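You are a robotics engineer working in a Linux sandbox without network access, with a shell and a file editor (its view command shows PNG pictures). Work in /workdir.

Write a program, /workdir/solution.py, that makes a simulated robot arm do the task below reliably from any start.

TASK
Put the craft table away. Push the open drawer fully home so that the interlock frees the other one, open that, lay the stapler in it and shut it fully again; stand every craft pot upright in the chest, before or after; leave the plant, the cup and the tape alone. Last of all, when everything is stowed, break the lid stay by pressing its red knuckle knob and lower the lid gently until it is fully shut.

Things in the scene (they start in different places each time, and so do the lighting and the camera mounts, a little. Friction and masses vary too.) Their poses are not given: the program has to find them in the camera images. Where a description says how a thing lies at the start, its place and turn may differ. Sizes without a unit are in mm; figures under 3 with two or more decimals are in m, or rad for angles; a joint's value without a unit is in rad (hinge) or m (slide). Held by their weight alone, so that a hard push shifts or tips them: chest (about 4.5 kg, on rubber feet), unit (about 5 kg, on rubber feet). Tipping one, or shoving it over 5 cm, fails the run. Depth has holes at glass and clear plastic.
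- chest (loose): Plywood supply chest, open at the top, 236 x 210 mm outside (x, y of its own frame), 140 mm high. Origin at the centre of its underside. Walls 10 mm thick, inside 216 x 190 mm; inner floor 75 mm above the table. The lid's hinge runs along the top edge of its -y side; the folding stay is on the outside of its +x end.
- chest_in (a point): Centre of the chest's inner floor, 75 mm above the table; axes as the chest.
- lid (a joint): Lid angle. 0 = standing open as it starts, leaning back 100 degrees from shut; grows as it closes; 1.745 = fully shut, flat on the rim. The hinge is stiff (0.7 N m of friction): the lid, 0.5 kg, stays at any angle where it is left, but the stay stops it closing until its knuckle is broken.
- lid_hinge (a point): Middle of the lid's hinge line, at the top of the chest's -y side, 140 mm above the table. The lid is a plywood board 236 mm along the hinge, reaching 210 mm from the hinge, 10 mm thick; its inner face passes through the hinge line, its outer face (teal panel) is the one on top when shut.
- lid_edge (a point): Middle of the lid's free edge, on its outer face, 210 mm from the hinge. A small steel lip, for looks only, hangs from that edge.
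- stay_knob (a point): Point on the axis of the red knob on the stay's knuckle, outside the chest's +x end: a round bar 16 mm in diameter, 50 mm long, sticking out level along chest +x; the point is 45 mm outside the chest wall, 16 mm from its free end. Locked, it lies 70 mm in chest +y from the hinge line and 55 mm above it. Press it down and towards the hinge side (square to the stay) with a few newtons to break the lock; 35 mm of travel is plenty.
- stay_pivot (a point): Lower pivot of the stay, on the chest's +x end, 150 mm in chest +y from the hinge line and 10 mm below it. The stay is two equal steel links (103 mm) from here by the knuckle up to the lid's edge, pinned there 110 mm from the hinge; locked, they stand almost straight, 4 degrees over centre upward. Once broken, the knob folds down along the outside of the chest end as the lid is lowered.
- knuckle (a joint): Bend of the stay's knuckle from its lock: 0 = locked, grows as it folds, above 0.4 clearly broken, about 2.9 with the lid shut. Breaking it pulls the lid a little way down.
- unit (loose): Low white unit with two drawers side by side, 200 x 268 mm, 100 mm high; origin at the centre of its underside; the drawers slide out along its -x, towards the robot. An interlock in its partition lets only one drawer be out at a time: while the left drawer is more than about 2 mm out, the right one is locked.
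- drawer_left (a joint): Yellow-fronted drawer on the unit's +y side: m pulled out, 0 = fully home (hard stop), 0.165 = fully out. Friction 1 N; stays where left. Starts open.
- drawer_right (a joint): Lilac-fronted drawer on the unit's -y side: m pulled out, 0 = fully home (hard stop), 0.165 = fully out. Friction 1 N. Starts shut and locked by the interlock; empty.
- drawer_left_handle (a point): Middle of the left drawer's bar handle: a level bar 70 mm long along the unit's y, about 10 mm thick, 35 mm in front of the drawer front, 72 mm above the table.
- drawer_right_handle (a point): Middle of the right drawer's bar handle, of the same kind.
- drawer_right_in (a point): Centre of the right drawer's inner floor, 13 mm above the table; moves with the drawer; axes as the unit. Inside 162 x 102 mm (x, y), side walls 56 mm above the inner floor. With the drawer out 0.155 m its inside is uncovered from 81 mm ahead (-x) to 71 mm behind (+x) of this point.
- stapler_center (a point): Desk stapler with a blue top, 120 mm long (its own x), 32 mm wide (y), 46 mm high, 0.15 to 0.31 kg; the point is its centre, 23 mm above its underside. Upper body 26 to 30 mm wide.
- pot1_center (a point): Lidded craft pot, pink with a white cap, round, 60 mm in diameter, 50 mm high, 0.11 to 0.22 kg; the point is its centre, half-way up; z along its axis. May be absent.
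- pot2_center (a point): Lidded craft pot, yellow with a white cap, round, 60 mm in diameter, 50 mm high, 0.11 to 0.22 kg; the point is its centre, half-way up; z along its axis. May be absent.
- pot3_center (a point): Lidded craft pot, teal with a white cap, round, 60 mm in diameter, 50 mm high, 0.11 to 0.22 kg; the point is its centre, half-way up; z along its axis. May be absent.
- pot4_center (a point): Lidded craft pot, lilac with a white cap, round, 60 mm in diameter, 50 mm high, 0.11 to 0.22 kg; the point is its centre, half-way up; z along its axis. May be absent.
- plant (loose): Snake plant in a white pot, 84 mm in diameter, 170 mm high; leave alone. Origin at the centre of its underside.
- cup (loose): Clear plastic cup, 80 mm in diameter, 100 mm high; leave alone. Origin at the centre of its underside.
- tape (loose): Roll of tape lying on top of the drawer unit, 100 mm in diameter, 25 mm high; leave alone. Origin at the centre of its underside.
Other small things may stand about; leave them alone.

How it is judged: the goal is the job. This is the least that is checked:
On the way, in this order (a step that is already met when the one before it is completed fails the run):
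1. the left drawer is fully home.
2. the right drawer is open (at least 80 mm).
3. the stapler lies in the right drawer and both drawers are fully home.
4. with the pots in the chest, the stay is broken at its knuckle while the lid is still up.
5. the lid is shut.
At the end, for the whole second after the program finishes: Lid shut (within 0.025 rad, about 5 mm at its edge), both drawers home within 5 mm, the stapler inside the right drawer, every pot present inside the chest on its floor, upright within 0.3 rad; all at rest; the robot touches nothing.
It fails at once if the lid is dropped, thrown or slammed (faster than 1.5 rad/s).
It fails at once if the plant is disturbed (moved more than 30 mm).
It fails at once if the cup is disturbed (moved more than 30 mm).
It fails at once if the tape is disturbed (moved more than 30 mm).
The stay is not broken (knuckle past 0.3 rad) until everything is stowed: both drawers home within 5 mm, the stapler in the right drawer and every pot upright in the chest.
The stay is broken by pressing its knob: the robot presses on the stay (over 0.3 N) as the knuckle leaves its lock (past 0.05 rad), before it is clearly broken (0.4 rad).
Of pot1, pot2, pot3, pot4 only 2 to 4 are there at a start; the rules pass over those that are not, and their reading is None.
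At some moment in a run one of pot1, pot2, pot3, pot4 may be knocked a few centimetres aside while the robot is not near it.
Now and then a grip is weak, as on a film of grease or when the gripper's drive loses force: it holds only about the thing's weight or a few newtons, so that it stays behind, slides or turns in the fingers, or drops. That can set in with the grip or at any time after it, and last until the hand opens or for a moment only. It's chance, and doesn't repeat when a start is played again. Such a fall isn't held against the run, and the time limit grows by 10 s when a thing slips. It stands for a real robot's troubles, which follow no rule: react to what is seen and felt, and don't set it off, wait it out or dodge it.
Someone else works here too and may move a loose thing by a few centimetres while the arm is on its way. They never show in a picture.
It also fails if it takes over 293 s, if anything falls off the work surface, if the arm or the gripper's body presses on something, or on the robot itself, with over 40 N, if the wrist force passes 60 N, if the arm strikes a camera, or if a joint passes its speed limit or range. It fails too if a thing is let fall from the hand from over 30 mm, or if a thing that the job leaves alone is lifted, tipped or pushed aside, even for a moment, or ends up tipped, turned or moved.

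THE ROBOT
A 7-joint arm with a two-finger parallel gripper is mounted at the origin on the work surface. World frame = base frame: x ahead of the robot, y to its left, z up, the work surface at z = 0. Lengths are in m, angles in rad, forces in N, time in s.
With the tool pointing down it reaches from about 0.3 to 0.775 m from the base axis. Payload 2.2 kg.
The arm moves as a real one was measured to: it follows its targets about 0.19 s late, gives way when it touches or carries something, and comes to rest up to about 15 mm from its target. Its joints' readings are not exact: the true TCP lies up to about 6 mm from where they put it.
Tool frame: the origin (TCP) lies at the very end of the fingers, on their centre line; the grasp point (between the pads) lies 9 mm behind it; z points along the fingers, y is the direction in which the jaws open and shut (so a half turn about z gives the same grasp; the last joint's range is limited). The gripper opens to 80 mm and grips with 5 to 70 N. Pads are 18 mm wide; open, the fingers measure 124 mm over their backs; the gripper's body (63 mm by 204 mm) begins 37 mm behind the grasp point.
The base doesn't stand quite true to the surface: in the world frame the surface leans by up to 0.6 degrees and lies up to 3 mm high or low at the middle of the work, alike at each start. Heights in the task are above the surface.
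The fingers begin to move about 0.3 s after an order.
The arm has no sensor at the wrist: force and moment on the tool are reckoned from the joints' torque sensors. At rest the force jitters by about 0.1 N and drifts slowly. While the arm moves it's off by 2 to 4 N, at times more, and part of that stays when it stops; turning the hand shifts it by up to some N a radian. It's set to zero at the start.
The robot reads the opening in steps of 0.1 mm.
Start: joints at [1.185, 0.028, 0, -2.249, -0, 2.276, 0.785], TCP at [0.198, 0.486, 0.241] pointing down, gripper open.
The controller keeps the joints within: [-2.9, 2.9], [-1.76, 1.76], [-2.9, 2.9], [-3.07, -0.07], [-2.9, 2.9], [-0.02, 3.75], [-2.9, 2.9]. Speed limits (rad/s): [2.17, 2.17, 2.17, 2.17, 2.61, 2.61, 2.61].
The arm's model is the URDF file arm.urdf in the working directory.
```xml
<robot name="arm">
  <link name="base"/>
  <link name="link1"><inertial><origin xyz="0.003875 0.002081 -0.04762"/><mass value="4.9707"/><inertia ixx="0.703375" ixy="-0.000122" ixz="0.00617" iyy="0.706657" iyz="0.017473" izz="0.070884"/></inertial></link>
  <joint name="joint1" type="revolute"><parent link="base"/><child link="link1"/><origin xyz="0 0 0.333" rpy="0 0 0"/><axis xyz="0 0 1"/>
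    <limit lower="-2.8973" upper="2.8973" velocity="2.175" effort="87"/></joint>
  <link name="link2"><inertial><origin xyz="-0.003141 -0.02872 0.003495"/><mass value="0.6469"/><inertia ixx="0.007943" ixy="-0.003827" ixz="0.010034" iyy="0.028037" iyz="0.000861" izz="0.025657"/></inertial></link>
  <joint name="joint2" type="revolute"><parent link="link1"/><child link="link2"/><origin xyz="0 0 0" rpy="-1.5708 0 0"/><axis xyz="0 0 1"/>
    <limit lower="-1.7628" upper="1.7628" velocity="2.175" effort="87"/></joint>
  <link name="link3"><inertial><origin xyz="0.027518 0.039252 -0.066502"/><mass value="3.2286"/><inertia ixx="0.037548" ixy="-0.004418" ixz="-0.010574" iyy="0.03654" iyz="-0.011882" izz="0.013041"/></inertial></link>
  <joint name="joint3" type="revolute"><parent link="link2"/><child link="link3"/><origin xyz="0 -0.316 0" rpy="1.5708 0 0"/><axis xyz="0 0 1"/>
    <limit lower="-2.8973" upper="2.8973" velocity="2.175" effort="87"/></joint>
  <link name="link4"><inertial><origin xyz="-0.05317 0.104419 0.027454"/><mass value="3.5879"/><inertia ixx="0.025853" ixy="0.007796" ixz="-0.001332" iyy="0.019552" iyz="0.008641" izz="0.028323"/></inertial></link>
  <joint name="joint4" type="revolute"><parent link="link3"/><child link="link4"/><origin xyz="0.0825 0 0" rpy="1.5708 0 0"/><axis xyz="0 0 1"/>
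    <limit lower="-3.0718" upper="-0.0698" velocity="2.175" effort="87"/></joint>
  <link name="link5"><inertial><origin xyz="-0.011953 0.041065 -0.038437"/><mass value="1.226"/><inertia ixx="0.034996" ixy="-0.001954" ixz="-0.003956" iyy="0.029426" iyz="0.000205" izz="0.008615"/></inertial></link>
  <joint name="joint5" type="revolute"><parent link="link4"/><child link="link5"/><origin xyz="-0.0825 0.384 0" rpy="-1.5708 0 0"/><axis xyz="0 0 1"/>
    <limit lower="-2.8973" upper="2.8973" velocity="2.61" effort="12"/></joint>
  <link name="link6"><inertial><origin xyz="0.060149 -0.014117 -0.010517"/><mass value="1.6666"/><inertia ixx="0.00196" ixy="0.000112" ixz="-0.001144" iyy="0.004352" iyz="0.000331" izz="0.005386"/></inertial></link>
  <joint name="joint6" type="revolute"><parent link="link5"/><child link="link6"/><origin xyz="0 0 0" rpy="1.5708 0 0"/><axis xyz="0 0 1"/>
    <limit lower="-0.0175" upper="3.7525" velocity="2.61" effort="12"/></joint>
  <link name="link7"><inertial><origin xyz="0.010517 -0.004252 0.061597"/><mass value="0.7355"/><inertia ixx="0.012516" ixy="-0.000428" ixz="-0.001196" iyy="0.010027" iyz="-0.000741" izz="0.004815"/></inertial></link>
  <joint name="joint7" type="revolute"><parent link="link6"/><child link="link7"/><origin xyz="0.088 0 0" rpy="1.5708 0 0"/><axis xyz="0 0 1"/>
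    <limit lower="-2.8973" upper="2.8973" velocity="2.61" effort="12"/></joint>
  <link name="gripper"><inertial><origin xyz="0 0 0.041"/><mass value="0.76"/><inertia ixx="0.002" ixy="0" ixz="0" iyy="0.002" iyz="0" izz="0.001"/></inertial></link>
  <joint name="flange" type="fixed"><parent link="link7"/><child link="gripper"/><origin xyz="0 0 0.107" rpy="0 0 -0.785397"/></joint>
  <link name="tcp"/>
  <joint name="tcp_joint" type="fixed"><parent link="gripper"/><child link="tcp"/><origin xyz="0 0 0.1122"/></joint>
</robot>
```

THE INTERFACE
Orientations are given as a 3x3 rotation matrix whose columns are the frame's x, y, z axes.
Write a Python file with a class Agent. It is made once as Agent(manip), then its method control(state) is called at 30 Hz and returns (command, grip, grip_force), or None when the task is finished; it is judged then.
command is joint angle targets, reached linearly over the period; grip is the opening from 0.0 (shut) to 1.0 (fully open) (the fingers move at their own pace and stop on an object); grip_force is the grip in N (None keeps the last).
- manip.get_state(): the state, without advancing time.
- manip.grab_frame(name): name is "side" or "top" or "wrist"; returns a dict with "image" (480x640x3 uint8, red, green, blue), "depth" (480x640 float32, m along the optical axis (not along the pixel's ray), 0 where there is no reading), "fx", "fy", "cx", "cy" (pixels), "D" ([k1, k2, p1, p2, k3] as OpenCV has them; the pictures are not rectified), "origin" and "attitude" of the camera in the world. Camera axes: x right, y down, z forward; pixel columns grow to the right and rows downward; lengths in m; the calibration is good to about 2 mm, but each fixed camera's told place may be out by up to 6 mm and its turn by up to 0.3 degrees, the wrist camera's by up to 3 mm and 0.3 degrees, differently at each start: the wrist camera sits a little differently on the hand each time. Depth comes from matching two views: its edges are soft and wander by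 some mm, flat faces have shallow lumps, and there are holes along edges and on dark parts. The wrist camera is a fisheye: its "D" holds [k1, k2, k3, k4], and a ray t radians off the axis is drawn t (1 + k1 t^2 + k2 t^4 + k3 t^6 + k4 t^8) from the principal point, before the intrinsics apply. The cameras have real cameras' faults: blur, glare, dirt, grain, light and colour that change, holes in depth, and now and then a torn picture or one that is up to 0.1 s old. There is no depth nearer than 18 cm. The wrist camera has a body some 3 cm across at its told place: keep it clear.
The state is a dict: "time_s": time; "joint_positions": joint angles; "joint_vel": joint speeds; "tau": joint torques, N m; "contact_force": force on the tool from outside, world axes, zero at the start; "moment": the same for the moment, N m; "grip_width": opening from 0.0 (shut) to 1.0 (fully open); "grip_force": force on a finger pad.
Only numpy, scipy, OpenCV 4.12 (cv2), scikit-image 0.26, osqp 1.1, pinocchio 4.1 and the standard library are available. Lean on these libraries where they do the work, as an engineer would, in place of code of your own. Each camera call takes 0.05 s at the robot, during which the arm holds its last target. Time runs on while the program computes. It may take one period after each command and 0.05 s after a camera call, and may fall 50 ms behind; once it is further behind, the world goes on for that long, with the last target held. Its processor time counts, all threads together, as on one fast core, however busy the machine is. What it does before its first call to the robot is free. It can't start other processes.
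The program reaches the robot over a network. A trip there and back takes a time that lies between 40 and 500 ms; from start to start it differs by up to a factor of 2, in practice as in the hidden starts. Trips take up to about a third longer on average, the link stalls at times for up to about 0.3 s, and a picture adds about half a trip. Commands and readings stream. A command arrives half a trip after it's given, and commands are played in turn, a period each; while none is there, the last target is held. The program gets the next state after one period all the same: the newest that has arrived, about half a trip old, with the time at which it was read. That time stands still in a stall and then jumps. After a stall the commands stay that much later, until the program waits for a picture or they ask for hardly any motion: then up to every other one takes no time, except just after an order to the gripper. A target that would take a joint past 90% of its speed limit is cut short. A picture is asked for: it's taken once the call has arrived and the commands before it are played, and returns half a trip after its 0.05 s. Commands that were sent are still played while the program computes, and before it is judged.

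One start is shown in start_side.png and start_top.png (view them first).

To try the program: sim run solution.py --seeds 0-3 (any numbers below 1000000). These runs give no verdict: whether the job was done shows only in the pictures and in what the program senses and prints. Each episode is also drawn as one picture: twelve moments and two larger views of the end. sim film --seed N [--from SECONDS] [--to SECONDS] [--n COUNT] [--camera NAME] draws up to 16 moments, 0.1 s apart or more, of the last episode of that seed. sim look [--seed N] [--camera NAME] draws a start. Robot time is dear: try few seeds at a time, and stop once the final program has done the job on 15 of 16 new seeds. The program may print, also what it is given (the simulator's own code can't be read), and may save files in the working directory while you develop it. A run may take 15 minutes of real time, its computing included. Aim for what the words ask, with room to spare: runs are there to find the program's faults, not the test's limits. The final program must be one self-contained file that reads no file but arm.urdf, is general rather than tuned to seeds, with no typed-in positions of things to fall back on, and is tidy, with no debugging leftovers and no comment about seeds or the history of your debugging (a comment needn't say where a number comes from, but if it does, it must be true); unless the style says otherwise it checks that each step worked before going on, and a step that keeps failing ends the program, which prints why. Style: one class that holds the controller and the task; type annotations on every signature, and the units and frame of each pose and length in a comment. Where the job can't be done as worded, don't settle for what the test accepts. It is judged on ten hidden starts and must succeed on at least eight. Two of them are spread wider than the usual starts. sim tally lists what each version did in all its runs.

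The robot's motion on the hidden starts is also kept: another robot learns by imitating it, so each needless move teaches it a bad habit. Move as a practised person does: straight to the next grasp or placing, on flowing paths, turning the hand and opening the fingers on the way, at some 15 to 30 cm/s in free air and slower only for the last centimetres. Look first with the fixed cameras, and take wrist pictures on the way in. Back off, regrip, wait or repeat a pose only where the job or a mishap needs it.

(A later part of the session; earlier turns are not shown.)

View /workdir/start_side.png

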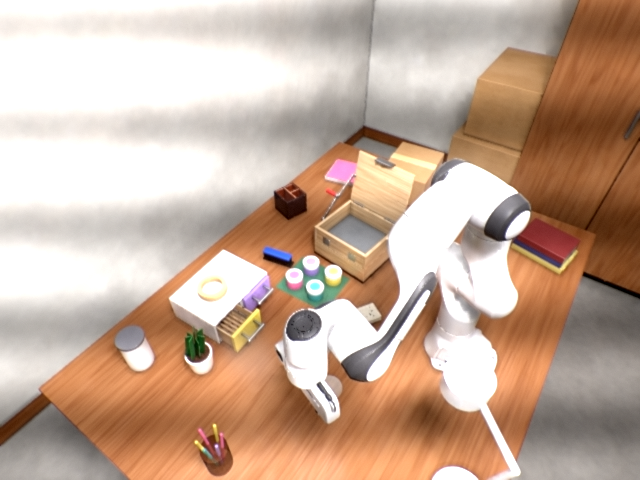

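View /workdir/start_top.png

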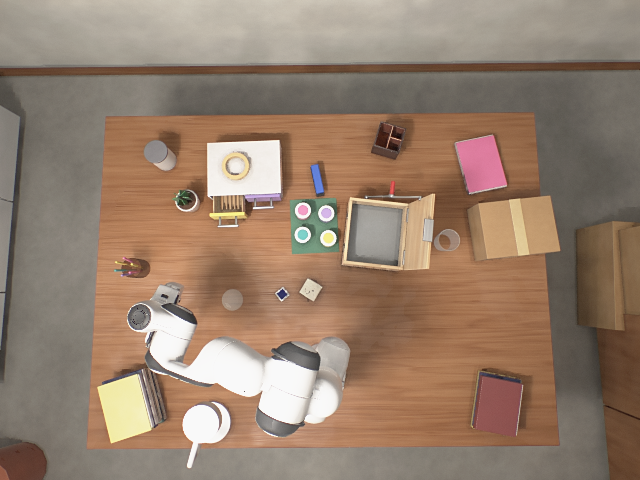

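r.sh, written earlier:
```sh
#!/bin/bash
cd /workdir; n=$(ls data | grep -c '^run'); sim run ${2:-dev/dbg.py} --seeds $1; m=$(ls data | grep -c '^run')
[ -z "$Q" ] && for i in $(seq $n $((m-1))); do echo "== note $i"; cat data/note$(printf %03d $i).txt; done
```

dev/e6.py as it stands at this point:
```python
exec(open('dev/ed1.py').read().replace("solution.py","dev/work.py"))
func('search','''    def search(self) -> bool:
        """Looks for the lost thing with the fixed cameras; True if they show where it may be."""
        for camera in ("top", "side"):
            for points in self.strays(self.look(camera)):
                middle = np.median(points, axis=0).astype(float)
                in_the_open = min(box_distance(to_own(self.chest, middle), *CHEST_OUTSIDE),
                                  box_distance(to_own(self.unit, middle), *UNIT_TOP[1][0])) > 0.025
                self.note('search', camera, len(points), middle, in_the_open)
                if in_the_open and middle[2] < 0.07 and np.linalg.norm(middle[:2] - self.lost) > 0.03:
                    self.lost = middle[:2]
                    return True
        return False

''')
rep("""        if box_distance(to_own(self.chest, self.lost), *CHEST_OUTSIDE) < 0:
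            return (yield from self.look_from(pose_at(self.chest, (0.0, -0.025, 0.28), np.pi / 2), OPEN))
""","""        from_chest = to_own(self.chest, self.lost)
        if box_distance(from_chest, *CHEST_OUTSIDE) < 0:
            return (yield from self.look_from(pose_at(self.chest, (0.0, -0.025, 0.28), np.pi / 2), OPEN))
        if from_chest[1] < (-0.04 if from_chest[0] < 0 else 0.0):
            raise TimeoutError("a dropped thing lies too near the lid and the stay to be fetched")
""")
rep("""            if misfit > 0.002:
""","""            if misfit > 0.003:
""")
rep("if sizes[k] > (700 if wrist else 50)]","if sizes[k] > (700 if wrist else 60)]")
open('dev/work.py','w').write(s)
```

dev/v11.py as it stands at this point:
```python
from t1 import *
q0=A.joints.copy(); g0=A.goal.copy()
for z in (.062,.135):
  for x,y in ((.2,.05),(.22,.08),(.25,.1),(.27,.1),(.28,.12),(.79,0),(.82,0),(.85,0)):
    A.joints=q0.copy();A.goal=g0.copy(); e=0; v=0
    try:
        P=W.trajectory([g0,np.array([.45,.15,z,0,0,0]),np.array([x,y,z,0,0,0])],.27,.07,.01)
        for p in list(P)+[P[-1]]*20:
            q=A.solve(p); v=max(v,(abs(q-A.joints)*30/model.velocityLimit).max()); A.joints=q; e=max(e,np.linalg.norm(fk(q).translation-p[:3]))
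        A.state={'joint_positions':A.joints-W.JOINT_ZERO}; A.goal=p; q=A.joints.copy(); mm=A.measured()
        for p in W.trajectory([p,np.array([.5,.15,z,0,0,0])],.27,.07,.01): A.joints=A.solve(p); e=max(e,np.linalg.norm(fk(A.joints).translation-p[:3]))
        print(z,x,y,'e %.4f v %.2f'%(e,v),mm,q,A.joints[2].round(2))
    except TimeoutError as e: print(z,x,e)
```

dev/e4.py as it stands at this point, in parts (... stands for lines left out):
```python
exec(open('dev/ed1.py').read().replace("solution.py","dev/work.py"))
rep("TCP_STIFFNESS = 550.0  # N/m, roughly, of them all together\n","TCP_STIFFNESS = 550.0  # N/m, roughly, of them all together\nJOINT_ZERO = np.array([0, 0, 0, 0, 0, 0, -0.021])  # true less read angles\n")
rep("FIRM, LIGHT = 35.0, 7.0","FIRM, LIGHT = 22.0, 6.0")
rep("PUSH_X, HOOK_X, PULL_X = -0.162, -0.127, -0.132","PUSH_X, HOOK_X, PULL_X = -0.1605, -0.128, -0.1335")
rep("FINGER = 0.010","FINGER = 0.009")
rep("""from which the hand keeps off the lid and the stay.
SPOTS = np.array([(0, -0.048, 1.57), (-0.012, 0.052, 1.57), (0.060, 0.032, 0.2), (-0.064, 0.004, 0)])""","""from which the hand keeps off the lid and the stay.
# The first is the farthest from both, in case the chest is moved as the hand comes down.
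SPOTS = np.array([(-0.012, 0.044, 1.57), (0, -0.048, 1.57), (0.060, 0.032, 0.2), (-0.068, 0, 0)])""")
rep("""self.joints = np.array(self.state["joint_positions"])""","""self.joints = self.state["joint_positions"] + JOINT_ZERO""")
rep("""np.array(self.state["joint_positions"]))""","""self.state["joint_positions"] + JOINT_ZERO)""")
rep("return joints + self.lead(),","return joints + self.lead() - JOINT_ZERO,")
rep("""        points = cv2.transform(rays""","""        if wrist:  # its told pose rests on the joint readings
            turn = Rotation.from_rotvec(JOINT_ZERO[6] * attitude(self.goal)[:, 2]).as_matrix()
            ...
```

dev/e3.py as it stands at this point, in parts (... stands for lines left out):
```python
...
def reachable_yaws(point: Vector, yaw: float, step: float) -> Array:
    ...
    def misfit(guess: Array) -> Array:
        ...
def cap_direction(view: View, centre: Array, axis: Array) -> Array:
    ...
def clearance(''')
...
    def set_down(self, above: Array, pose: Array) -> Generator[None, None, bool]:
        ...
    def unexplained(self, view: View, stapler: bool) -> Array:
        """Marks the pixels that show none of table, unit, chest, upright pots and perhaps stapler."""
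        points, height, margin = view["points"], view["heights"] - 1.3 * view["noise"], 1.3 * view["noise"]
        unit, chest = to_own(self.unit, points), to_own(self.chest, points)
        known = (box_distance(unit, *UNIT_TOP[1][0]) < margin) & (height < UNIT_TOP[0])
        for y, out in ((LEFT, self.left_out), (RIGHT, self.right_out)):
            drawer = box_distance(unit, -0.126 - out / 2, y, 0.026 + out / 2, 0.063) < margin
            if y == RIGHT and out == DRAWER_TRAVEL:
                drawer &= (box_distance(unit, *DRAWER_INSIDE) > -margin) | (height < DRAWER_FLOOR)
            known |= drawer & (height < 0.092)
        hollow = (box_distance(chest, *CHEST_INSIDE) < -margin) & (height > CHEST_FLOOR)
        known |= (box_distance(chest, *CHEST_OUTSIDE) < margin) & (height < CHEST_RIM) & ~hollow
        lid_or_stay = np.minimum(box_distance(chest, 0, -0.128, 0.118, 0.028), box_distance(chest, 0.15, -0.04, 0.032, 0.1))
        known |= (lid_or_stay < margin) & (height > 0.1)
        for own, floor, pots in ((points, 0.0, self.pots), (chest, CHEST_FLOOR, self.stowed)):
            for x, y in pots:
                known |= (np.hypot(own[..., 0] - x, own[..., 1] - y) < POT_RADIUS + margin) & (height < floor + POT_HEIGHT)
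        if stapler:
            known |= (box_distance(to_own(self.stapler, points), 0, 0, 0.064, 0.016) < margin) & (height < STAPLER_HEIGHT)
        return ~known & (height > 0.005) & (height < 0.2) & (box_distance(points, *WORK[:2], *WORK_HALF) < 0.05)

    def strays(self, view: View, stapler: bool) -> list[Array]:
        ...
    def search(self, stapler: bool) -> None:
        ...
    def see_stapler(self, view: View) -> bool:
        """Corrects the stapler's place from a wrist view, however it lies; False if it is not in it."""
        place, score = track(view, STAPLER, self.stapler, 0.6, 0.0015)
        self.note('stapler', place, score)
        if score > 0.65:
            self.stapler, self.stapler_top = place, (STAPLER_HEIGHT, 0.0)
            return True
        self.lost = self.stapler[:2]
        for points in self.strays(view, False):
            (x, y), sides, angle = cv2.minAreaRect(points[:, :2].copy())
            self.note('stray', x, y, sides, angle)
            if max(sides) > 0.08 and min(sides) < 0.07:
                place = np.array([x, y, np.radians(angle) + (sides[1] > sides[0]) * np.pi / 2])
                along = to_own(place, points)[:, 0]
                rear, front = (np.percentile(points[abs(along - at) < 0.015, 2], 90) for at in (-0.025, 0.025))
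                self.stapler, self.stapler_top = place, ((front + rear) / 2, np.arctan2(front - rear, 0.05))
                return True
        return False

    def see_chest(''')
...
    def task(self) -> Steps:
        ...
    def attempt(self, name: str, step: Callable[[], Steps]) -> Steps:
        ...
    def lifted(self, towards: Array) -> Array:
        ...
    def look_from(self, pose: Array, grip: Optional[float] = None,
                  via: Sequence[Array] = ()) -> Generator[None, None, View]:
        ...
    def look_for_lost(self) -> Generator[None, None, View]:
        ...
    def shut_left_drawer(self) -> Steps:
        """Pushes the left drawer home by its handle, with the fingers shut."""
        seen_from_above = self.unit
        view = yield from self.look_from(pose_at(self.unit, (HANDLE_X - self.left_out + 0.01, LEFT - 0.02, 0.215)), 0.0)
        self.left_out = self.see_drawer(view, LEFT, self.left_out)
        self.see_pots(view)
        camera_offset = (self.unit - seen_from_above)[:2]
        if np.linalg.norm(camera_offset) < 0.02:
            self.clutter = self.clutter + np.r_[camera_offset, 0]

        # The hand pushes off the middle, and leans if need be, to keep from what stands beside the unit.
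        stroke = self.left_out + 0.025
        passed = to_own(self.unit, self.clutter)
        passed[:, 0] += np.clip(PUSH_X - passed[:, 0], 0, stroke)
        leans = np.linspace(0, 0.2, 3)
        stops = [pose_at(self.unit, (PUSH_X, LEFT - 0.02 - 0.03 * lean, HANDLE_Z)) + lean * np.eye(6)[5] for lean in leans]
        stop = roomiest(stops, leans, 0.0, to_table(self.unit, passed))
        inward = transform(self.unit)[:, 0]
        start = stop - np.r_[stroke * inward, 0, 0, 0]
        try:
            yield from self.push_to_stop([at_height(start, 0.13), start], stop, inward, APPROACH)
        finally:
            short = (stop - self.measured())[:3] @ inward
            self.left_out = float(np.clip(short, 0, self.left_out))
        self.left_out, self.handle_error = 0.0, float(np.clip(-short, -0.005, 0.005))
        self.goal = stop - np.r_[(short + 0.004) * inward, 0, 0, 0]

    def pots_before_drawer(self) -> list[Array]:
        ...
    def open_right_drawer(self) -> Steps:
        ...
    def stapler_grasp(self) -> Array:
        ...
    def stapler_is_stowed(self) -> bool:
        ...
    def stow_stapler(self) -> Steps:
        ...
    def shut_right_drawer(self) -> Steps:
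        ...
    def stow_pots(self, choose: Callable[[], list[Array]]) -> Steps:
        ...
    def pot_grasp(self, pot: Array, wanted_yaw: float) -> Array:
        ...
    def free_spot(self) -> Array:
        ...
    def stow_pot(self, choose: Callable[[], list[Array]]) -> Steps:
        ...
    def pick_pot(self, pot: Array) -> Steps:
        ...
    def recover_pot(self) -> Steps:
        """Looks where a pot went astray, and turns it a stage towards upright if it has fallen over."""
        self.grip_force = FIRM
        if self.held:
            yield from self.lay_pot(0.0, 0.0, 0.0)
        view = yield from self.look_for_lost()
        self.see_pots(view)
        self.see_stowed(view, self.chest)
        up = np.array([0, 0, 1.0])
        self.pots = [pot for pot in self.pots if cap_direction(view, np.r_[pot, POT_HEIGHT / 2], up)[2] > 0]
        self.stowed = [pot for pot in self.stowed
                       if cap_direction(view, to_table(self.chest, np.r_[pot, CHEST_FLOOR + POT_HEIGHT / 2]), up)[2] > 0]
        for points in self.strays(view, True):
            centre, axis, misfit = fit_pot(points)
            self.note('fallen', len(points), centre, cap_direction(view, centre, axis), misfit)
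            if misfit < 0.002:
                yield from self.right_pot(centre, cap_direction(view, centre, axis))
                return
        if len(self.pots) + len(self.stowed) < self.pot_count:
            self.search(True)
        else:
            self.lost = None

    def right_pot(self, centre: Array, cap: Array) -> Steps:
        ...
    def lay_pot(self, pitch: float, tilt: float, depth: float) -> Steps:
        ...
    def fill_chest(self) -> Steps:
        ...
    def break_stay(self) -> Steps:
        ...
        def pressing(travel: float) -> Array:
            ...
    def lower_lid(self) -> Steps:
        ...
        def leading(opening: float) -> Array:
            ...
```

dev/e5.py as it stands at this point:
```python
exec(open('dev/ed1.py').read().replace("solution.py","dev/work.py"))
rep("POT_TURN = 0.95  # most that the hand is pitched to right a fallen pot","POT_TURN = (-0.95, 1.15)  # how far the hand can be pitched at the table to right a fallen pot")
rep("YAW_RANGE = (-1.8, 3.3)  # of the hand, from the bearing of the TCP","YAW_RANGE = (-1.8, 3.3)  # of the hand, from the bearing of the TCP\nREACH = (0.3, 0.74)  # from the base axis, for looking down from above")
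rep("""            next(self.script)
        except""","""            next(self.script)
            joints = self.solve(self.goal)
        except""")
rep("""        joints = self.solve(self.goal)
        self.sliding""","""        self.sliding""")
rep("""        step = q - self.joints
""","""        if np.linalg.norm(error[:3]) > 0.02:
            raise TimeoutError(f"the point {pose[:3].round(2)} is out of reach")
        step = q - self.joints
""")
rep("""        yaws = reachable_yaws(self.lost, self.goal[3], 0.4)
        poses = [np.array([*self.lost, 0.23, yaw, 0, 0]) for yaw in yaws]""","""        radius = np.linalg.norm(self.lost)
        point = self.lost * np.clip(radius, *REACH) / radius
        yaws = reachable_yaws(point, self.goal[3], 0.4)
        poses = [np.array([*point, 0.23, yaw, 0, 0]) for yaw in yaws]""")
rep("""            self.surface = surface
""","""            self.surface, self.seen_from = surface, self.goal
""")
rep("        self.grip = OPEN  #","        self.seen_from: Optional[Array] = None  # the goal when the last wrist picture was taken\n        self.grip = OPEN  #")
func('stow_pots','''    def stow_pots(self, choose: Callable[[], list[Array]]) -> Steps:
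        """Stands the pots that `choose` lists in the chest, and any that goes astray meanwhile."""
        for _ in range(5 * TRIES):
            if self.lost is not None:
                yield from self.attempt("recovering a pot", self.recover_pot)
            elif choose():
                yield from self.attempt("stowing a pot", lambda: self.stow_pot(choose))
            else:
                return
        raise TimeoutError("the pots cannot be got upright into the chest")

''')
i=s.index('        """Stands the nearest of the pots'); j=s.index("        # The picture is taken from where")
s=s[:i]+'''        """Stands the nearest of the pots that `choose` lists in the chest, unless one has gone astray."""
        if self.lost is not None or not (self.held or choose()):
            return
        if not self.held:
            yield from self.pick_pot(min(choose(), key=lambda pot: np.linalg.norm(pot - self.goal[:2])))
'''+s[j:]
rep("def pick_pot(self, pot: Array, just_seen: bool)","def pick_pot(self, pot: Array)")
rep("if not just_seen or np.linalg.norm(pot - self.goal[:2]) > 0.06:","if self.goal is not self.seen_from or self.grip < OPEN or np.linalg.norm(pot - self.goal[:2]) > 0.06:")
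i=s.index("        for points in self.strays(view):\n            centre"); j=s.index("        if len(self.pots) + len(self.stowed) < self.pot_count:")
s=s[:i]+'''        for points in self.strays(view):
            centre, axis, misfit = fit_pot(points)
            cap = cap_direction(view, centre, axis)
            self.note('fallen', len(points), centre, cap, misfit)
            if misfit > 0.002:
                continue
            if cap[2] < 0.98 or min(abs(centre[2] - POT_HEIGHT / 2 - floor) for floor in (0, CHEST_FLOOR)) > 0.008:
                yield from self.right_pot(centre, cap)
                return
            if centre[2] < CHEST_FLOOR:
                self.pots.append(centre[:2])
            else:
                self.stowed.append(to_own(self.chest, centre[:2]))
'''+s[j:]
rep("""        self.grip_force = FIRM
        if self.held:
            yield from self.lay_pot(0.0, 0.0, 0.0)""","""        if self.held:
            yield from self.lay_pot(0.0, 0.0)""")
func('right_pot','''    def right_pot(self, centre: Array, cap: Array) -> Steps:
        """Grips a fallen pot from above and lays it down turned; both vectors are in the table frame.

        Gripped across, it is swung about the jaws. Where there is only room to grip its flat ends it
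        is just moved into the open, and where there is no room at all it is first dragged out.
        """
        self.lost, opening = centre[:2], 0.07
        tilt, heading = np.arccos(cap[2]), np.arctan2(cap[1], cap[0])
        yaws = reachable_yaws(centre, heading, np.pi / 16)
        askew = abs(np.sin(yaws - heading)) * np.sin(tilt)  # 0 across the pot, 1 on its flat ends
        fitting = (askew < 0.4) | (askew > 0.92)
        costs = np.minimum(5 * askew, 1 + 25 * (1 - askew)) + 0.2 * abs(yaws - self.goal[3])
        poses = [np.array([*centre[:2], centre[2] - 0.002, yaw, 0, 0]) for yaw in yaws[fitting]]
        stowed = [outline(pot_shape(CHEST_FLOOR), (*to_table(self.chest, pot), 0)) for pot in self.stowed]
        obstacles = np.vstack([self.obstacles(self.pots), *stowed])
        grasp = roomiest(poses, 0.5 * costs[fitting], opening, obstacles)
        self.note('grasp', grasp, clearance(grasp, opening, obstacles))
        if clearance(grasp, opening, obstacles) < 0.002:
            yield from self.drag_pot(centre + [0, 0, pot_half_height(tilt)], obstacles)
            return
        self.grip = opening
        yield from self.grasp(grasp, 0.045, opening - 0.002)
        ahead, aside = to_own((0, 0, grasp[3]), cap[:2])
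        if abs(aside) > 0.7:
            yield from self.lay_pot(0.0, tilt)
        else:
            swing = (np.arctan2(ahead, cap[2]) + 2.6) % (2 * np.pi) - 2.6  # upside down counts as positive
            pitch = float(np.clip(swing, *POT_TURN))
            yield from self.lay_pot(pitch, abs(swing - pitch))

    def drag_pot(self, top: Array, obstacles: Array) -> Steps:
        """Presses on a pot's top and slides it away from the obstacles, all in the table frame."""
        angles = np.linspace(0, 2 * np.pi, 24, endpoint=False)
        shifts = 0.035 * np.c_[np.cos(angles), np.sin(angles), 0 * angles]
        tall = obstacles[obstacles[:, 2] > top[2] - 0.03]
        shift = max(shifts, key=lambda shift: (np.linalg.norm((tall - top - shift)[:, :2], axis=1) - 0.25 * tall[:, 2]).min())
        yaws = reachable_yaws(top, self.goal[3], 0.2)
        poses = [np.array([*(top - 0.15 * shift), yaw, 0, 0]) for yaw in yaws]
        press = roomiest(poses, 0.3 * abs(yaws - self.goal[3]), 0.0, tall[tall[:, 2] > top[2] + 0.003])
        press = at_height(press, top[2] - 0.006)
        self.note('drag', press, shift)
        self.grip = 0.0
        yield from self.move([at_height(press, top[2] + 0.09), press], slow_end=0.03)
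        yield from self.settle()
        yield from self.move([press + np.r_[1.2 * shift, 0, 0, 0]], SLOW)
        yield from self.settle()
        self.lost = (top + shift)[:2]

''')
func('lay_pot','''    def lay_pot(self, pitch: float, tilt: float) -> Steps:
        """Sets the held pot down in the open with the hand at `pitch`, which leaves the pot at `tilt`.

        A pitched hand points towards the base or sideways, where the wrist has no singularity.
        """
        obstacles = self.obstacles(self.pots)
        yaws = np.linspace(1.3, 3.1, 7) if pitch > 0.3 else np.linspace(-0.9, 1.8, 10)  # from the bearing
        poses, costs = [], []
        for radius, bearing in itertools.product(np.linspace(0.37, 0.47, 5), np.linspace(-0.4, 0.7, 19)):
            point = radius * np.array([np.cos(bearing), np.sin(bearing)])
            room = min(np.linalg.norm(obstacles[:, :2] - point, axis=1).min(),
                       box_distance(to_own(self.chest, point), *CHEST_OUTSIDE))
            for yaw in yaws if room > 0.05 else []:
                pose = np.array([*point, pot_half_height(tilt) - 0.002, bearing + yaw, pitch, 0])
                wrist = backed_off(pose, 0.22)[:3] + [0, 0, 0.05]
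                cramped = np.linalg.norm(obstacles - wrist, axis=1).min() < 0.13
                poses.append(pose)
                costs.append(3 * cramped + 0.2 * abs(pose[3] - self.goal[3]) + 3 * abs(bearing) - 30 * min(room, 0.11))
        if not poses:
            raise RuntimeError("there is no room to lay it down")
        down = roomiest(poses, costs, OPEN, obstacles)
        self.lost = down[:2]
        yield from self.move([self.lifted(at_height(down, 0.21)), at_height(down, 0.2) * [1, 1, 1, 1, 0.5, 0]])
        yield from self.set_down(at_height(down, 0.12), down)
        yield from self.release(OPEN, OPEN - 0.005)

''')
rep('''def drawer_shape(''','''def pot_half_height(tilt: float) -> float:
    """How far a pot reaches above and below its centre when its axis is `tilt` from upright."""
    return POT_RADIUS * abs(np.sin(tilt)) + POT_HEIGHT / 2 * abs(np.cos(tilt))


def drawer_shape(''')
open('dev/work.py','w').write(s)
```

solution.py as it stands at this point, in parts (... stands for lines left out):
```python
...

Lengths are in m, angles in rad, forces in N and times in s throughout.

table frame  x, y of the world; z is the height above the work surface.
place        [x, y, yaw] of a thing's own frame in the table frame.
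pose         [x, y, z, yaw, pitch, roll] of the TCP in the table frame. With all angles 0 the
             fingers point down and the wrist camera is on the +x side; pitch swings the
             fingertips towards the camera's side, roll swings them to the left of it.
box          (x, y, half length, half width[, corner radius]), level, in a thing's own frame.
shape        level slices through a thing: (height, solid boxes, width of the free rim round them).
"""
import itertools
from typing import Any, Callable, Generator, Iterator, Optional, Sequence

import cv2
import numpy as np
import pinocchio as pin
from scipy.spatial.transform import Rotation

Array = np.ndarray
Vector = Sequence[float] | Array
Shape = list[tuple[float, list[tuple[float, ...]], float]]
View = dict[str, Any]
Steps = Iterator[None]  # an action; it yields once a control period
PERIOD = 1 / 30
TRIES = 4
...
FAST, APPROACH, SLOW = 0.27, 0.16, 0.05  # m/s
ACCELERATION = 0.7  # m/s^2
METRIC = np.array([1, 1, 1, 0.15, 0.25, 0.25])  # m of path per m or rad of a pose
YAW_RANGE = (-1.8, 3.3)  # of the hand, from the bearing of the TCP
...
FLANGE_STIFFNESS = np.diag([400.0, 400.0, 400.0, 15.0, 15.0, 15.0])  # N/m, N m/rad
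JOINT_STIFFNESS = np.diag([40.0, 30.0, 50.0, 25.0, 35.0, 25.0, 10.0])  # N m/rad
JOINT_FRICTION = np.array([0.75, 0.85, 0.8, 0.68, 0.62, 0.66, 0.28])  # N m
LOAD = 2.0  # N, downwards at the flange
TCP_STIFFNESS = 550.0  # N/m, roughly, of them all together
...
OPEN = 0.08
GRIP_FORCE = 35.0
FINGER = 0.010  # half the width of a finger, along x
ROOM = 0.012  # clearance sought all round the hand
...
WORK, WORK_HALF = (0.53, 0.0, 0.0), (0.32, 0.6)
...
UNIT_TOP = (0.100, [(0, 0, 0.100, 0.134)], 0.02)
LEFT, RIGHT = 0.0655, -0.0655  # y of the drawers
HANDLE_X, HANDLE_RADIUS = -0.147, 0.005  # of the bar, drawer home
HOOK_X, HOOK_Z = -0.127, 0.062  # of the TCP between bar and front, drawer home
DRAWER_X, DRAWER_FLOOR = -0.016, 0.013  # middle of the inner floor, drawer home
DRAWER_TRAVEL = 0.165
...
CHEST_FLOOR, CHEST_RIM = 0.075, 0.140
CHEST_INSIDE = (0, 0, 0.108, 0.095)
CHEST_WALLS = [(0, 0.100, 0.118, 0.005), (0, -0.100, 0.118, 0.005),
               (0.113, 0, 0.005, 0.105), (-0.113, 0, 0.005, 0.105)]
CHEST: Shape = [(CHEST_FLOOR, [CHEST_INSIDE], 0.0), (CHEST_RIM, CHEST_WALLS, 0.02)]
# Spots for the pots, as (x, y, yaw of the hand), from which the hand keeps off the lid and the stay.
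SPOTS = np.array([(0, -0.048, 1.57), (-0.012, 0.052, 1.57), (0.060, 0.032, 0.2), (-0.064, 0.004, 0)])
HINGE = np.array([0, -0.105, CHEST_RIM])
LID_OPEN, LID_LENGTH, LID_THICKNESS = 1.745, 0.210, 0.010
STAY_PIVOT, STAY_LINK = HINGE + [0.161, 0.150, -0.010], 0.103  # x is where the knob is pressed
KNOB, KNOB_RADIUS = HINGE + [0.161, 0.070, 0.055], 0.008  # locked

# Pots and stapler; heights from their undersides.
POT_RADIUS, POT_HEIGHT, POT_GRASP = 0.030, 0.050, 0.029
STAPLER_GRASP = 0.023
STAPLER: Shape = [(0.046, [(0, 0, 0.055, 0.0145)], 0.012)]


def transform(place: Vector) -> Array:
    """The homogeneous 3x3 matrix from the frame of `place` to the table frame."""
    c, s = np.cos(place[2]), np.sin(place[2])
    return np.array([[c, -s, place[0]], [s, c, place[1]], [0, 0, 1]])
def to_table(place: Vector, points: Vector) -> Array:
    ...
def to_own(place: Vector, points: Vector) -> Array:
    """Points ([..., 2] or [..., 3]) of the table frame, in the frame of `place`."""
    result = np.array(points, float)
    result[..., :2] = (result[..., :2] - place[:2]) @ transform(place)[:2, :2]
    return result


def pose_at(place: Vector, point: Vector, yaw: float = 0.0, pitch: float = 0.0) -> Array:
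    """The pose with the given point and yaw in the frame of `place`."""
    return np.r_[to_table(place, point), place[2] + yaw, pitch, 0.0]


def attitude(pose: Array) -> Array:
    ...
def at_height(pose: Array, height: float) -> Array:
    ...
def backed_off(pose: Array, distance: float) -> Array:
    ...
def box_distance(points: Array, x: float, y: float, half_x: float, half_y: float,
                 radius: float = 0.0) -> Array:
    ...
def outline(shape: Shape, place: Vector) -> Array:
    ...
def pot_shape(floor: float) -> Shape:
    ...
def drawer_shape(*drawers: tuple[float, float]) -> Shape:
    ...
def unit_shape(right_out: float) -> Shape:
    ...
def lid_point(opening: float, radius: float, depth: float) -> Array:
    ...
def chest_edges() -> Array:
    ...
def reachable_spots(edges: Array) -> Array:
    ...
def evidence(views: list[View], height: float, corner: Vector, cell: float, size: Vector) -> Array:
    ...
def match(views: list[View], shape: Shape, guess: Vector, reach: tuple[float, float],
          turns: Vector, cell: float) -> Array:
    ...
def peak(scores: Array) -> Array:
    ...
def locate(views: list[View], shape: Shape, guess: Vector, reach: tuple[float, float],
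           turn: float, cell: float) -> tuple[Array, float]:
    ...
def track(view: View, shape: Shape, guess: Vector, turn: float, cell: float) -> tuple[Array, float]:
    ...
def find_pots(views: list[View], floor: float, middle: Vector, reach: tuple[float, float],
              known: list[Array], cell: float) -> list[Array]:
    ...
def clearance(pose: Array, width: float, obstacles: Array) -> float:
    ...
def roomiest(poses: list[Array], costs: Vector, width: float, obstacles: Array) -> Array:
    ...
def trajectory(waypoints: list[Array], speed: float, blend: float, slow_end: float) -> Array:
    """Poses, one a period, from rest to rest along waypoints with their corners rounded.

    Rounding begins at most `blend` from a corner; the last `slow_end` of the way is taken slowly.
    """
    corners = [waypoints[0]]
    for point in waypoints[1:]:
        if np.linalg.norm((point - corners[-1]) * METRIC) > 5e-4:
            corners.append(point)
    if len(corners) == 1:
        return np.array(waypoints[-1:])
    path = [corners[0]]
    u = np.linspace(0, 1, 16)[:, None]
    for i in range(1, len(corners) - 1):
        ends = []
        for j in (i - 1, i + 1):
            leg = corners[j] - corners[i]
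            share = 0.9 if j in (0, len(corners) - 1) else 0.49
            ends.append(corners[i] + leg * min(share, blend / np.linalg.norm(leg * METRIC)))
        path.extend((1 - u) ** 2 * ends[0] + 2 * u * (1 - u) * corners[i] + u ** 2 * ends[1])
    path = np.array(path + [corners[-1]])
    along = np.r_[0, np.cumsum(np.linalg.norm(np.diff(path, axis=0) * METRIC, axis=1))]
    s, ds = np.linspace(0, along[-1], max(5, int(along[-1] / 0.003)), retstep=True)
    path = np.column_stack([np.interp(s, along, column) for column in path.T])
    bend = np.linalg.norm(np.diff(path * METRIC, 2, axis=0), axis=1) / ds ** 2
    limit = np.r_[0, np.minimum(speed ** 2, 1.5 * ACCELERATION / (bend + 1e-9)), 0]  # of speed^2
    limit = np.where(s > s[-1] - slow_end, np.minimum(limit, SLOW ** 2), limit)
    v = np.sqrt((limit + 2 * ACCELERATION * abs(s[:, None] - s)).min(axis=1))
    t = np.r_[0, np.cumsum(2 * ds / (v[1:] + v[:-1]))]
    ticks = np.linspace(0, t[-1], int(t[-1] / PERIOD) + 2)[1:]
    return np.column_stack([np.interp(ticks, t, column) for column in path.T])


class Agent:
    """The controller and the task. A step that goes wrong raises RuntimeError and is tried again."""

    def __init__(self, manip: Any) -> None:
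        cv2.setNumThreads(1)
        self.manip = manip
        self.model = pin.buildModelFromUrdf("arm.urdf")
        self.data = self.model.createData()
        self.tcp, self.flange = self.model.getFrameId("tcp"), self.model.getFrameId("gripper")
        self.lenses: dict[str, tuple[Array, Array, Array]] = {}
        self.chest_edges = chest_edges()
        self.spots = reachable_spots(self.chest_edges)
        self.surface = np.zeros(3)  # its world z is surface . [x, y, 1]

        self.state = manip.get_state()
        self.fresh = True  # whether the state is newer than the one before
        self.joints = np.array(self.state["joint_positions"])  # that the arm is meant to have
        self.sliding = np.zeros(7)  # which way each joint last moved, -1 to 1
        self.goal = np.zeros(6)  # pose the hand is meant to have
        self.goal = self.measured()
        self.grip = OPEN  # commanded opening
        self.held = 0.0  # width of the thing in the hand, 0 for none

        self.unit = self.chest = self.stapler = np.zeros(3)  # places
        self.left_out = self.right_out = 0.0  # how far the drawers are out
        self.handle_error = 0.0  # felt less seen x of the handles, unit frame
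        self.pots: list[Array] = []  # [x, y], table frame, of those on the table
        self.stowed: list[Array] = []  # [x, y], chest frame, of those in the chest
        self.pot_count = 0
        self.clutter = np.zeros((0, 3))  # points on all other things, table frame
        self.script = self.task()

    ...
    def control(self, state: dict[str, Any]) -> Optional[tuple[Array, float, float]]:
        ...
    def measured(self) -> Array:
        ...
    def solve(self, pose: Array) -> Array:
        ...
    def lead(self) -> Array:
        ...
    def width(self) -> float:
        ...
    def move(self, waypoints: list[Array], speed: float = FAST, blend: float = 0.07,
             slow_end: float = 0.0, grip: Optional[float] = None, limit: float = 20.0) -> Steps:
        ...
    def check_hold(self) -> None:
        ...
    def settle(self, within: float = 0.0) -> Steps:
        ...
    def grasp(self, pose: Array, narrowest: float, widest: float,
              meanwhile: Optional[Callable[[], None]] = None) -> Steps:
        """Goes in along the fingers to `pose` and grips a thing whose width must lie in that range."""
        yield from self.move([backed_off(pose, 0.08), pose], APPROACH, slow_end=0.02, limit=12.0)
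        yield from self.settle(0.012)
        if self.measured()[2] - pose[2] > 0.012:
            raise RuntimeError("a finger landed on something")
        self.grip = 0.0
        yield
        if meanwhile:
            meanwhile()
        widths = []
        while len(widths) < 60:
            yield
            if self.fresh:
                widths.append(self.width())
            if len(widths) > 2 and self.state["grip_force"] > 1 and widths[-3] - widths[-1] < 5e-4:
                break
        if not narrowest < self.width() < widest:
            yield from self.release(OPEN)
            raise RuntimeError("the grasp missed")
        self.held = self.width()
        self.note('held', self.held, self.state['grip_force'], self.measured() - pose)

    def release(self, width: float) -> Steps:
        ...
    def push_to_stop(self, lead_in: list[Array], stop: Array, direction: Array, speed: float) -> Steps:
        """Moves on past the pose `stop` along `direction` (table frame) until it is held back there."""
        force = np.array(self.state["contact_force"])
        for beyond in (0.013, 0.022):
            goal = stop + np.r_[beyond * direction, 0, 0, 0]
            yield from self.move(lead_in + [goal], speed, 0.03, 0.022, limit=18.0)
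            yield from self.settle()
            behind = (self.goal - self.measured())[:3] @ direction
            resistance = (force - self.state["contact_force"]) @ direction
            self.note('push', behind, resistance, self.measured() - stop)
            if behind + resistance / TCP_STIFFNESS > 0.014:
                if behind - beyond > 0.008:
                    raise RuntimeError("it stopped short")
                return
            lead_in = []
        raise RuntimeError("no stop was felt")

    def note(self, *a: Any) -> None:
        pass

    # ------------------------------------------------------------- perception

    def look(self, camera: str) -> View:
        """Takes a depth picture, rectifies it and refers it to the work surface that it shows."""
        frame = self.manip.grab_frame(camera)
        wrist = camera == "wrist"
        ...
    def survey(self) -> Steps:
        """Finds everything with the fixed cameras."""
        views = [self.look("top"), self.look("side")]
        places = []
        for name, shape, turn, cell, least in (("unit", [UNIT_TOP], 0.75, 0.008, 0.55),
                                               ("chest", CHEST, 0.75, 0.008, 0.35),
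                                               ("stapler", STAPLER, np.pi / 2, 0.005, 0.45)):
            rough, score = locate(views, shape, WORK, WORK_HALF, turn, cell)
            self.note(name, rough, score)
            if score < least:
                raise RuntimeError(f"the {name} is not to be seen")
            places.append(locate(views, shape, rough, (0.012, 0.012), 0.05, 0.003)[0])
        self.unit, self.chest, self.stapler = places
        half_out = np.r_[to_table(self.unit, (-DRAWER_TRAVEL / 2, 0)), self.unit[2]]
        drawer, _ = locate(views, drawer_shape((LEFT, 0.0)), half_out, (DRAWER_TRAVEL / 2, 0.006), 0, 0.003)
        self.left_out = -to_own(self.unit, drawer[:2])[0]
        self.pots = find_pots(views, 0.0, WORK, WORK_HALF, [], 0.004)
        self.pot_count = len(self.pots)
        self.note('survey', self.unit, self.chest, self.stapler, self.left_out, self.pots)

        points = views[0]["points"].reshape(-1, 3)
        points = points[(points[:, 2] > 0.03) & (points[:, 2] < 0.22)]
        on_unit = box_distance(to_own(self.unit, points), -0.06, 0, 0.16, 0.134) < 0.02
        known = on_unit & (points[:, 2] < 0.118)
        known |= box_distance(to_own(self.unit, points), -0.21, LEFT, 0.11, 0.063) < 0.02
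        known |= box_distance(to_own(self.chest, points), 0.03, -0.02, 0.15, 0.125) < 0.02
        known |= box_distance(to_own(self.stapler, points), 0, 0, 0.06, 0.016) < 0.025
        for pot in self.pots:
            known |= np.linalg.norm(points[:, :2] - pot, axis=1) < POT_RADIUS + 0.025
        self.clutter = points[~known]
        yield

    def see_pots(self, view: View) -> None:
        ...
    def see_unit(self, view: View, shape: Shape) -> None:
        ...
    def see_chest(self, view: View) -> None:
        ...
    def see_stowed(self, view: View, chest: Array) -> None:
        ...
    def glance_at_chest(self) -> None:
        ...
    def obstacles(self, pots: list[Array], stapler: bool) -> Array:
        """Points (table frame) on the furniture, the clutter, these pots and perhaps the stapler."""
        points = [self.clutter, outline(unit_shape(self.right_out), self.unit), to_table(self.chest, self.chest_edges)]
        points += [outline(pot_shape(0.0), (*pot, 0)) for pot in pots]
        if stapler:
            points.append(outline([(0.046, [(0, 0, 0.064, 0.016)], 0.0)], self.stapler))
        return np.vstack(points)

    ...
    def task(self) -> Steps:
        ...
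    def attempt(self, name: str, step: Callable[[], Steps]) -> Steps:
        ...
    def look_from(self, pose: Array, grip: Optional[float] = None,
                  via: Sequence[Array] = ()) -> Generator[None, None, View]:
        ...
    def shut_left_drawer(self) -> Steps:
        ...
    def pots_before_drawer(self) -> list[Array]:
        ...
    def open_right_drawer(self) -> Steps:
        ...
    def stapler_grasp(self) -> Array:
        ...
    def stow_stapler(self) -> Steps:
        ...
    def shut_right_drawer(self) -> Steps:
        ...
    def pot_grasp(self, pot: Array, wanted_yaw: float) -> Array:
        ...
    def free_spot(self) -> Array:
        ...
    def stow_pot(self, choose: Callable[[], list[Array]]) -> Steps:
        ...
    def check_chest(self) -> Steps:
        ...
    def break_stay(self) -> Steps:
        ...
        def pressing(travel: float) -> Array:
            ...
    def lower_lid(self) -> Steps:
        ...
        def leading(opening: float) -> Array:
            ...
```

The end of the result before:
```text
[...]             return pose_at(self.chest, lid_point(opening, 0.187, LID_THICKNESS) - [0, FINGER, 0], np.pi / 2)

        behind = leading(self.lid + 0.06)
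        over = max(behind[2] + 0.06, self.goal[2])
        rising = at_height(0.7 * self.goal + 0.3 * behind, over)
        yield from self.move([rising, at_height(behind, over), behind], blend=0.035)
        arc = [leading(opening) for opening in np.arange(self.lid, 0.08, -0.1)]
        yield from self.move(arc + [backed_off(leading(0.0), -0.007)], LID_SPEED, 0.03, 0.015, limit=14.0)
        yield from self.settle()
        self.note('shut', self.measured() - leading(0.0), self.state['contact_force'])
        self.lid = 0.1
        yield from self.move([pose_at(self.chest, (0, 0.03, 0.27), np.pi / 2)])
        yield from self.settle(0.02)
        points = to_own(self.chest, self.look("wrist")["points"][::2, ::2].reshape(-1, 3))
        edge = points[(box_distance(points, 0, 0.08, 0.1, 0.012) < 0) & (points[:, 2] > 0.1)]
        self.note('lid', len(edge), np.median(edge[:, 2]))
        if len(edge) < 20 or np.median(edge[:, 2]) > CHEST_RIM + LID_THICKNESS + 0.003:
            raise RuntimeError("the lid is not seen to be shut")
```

```bash
cd /workdir && cat > dev/ed9.py <<'EOF'
s = open('dev/work.py').read()
def rep(a, b, n=1):
    global s
    assert s.count(a) >= 1 and (n == 0 or s.count(a) == n), (a, s.count(a))
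    s = s.replace(a, b)
rep('("chest", CHEST, 0.75, 0.008, 0.35)', '("chest", CHEST, 0.75, 0.008, 0.25)')
rep('TimeoutError', 'SystemExit', 0)
rep('''    """The controller and the task. A step that goes wrong raises RuntimeError and is tried again."""
''', '''    """The controller and the task.

    A step that goes wrong raises RuntimeError and is tried again; SystemExit ends the job early.
    """
''')
rep('''shape        level slices through a thing: (height, solid boxes, width of the free rim round them).
''', '''shape        level slices through a thing: (height, solid boxes, width of the free rim round them).
view         a picture's "points" (table frame), "heights" and "colours" per pixel, the "noise" of
             its heights, and the 3x4 "projection" from the table frame to its pixels.
''')
rep('''fingertips towards the camera's side, roll swings them to the left of it.''',
    '''fingertips towards the camera's side and roll towards +y.''')
rep('''# The first is the farthest from both, in case the chest is moved as the hand comes down.''',
    '''# The first leaves the hand the most leeway, in case the chest is moved as it comes down.''')
rep('''                rear, front = (np.percentile(points[abs(along - at) < 0.015, 2], 90) for at in (-0.025, 0.025))
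''', '''                rear, front = (np.percentile(points[np.argsort(abs(along - at))[:len(along) // 4], 2], 90)
                               for at in (-0.025, 0.025))
''')
rep('''        lid_or_stay = np.minimum(box_distance(chest, 0, -0.128, 0.118, 0.028), box_distance(chest, 0.15, -0.04, 0.032, 0.1))
        known |= (lid_or_stay < margin) & (height > 0.1)
''', '''        lid, stay = box_distance(chest, 0, -0.128, 0.118, 0.028), box_distance(chest, 0.15, -0.04, 0.032, 0.1)
        known |= (np.minimum(lid, stay) < margin) & (height > 0.1)
''')
rep('''                known |= (np.hypot(own[..., 0] - x, own[..., 1] - y) < POT_RADIUS + margin) & (height < floor + POT_HEIGHT)
''', '''                from_axis = np.hypot(own[..., 0] - x, own[..., 1] - y)
                known |= (from_axis < POT_RADIUS + margin) & (height < floor + POT_HEIGHT)
''')
rep('''            known |= (box_distance(to_own(self.stapler, points), 0, 0, 0.064, 0.016) < margin) & (height < STAPLER_HEIGHT)
''', '''            from_stapler = box_distance(to_own(self.stapler, points), *STAPLER_OUTSIDE)
            known |= (from_stapler < margin) & (height < STAPLER_HEIGHT)
''')
rep('[(0, 0, 0.064, 0.016)], 0.0)], self.stapler)', '[STAPLER_OUTSIDE], 0.0)], self.stapler)')
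rep('''STAPLER: Shape =''', '''STAPLER_OUTSIDE = (0, 0, 0.064, 0.016)
STAPLER: Shape =''')
rep('''# Pots and stapler; heights from their undersides.''', '''# Pots and stapler; lengths in their own frames, heights from their undersides.''')
rep('''        stops = [pose_at(self.unit, (PUSH_X, LEFT - 0.02 - 0.03 * lean, HANDLE_Z)) + lean * np.eye(6)[5] for lean in leans]
''', '''        stops = [pose_at(self.unit, (PUSH_X, LEFT - 0.02 - 0.03 * lean, HANDLE_Z), roll=lean) for lean in leans]
''')
rep('''def pose_at(place: Vector, point: Vector, yaw: float = 0.0, pitch: float = 0.0) -> Array:''',
    '''def pose_at(place: Vector, point: Vector, yaw: float = 0.0, pitch: float = 0.0, roll: float = 0.0) -> Array:''')
rep('''place[2] + yaw, pitch, 0.0]''', '''place[2] + yaw, pitch, roll]''')
rep('''        self.stowed = [pot for pot in self.stowed
                       if cap_direction(view, to_table(self.chest, np.r_[pot, CHEST_FLOOR + POT_HEIGHT / 2]), up)[2] > 0]
''', '''        centres = [to_table(self.chest, np.r_[pot, CHEST_FLOOR + POT_HEIGHT / 2]) for pot in self.stowed]
        self.stowed = [pot for pot, centre in zip(self.stowed, centres) if cap_direction(view, centre, up)[2] > 0]
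''')
rep('''        shift = max(shifts, key=lambda shift: (np.linalg.norm((tall - top - shift)[:, :2], axis=1) - 0.25 * tall[:, 2]).min())
''', '''        room = np.linalg.norm((tall - top - shifts[:, None])[..., :2], axis=2) - 0.25 * tall[:, 2]
        shift = shifts[room.min(axis=1).argmax()]
''')
rep('''                costs.append(3 * cramped + 0.2 * abs(pose[3] - self.goal[3]) + 3 * abs(bearing) - 30 * min(room, 0.11))
''', '''                turn = abs(pose[3] - self.goal[3])
                costs.append(3 * cramped + 0.2 * turn + 3 * abs(bearing) - 30 * min(room, 0.11))
''')
rep('''        self.clutter = np.zeros((0, 3))''', '''        self.clutter = np.zeros((0, 3))''')
open('dev/work.py', 'w').write(s)
EOF
python3 dev/ed9.py
cat > dev/mk.py <<'EOF'
import re
s = open('dev/work.py').read()
s = s.replace('''    def note(self, *a: Any) -> None:
        pass

''', '')
s = ''.join(l for l in s.splitlines(True) if not l.lstrip().startswith('self.note('))
assert 'note' not in s
compile(s, 'solution.py', 'exec')
open('solution.py', 'w').write(s)
for i, l in enumerate(s.splitlines(), 1):
    if len(l) > 120: print(i, len(l), l)
print(len(s.splitlines()))
EOF
python3 dev/mk.py; python3 -m pyflakes solution.py 2>&1 | head; cat dev/t1.py | head -30; cat dev/r.sh
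python3 - <<'EOF'
import sys; sys.path.insert(0,'.')
import numpy as np, solution as S
e=S.chest_edges()
for x,y,yaw in S.SPOTS:
    p=np.array([x,y,S.CHEST_FLOOR+S.POT_GRASP,yaw,0,0])
    out=[]
    for a in np.linspace(0,2*np.pi,16,endpoint=False):
        d=0
        while d<0.06:
            q=p+np.r_[d*np.cos(a),d*np.sin(a),0,0,0,0]
            if min(S.clearance(q,0.06,e), -S.box_distance(q,*S.CHEST_INSIDE)-0.03)<0: break
            d+=0.001
        out.append(d)
    print(x,y,round(min(out),3),round(np.mean(out),3))
print(S.attitude(np.array([0,0,0,0,0,0.2]))[:,2], S.attitude(np.array([0,0,0,0,0.2,0]))[:,2])
EOF
```

```text
1220
from util import *
import work as W, sys, time
np.set_printoptions(precision=3,suppress=True,linewidth=200)
class M:
    def get_state(s): return pickle.load(open('data/start00.pkl','rb'))['state']
    def grab_frame(s,n): return s.f[n] if isinstance(s.f,dict) and n in s.f else s.f
m=M(); t=time.time(); A=W.Agent(m); print('init',time.time()-t)
def restore(st):
    for k,v in st.items(): setattr(A,k,v)
if __name__=='__main__':
  for r in (0,1):
    T,F=load(r)
    for n,t,f,st in F:
        if n!='wrist': continue
        restore(st); m.f=f; v=A.look('wrist')
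        for p in W.find_pots([v],0,(*A.goal[:2],0),(.2,.2),[],.003):
            o=v['points'].reshape(-1,3)-np.r_[p,.05]; d=np.hypot(o[:,0],o[:,1]); c=v['colours'].reshape(-1,3)+1.; ti=np.ptp(c,axis=1)/c.max(1); top=abs(o[:,2])<.005
            pts=v['points'].reshape(-1,3)[(d<.036)&(o[:,2]>-.04)]; t0=time.process_time(); ft=W.fit_pot(pts)
            print(r,'%.1f'%t,p,np.array([np.median(ti[top&(d>a)&(d<a+.003)]) for a in np.arange(.009,.028,.003)]),W.cap_direction(v,np.r_[p,.025],np.array([0,0,1.])),ft[0],ft[1],'%.4f %.2f'%(ft[2],time.process_time()-t0))
#!/bin/bash
cd /workdir; n=$(ls data | grep -c '^run'); sim run ${2:-dev/dbg.py} --seeds $1; m=$(ls data | grep -c '^run')
[ -z "$Q" ] && for i in $(seq $n $((m-1))); do echo "== note $i"; cat data/note$(printf %03d $i).txt; done
-0.008 0.04 0.025 0.042
0.0 -0.048 0.017 0.036
0.064 0.032 0.005 0.021
-0.068 0.0 0.008 0.025
[ 0.          0.19866933 -0.98006658] [ 1.98669331e-01 -1.22464680e-16 -9.80066578e-01]
```

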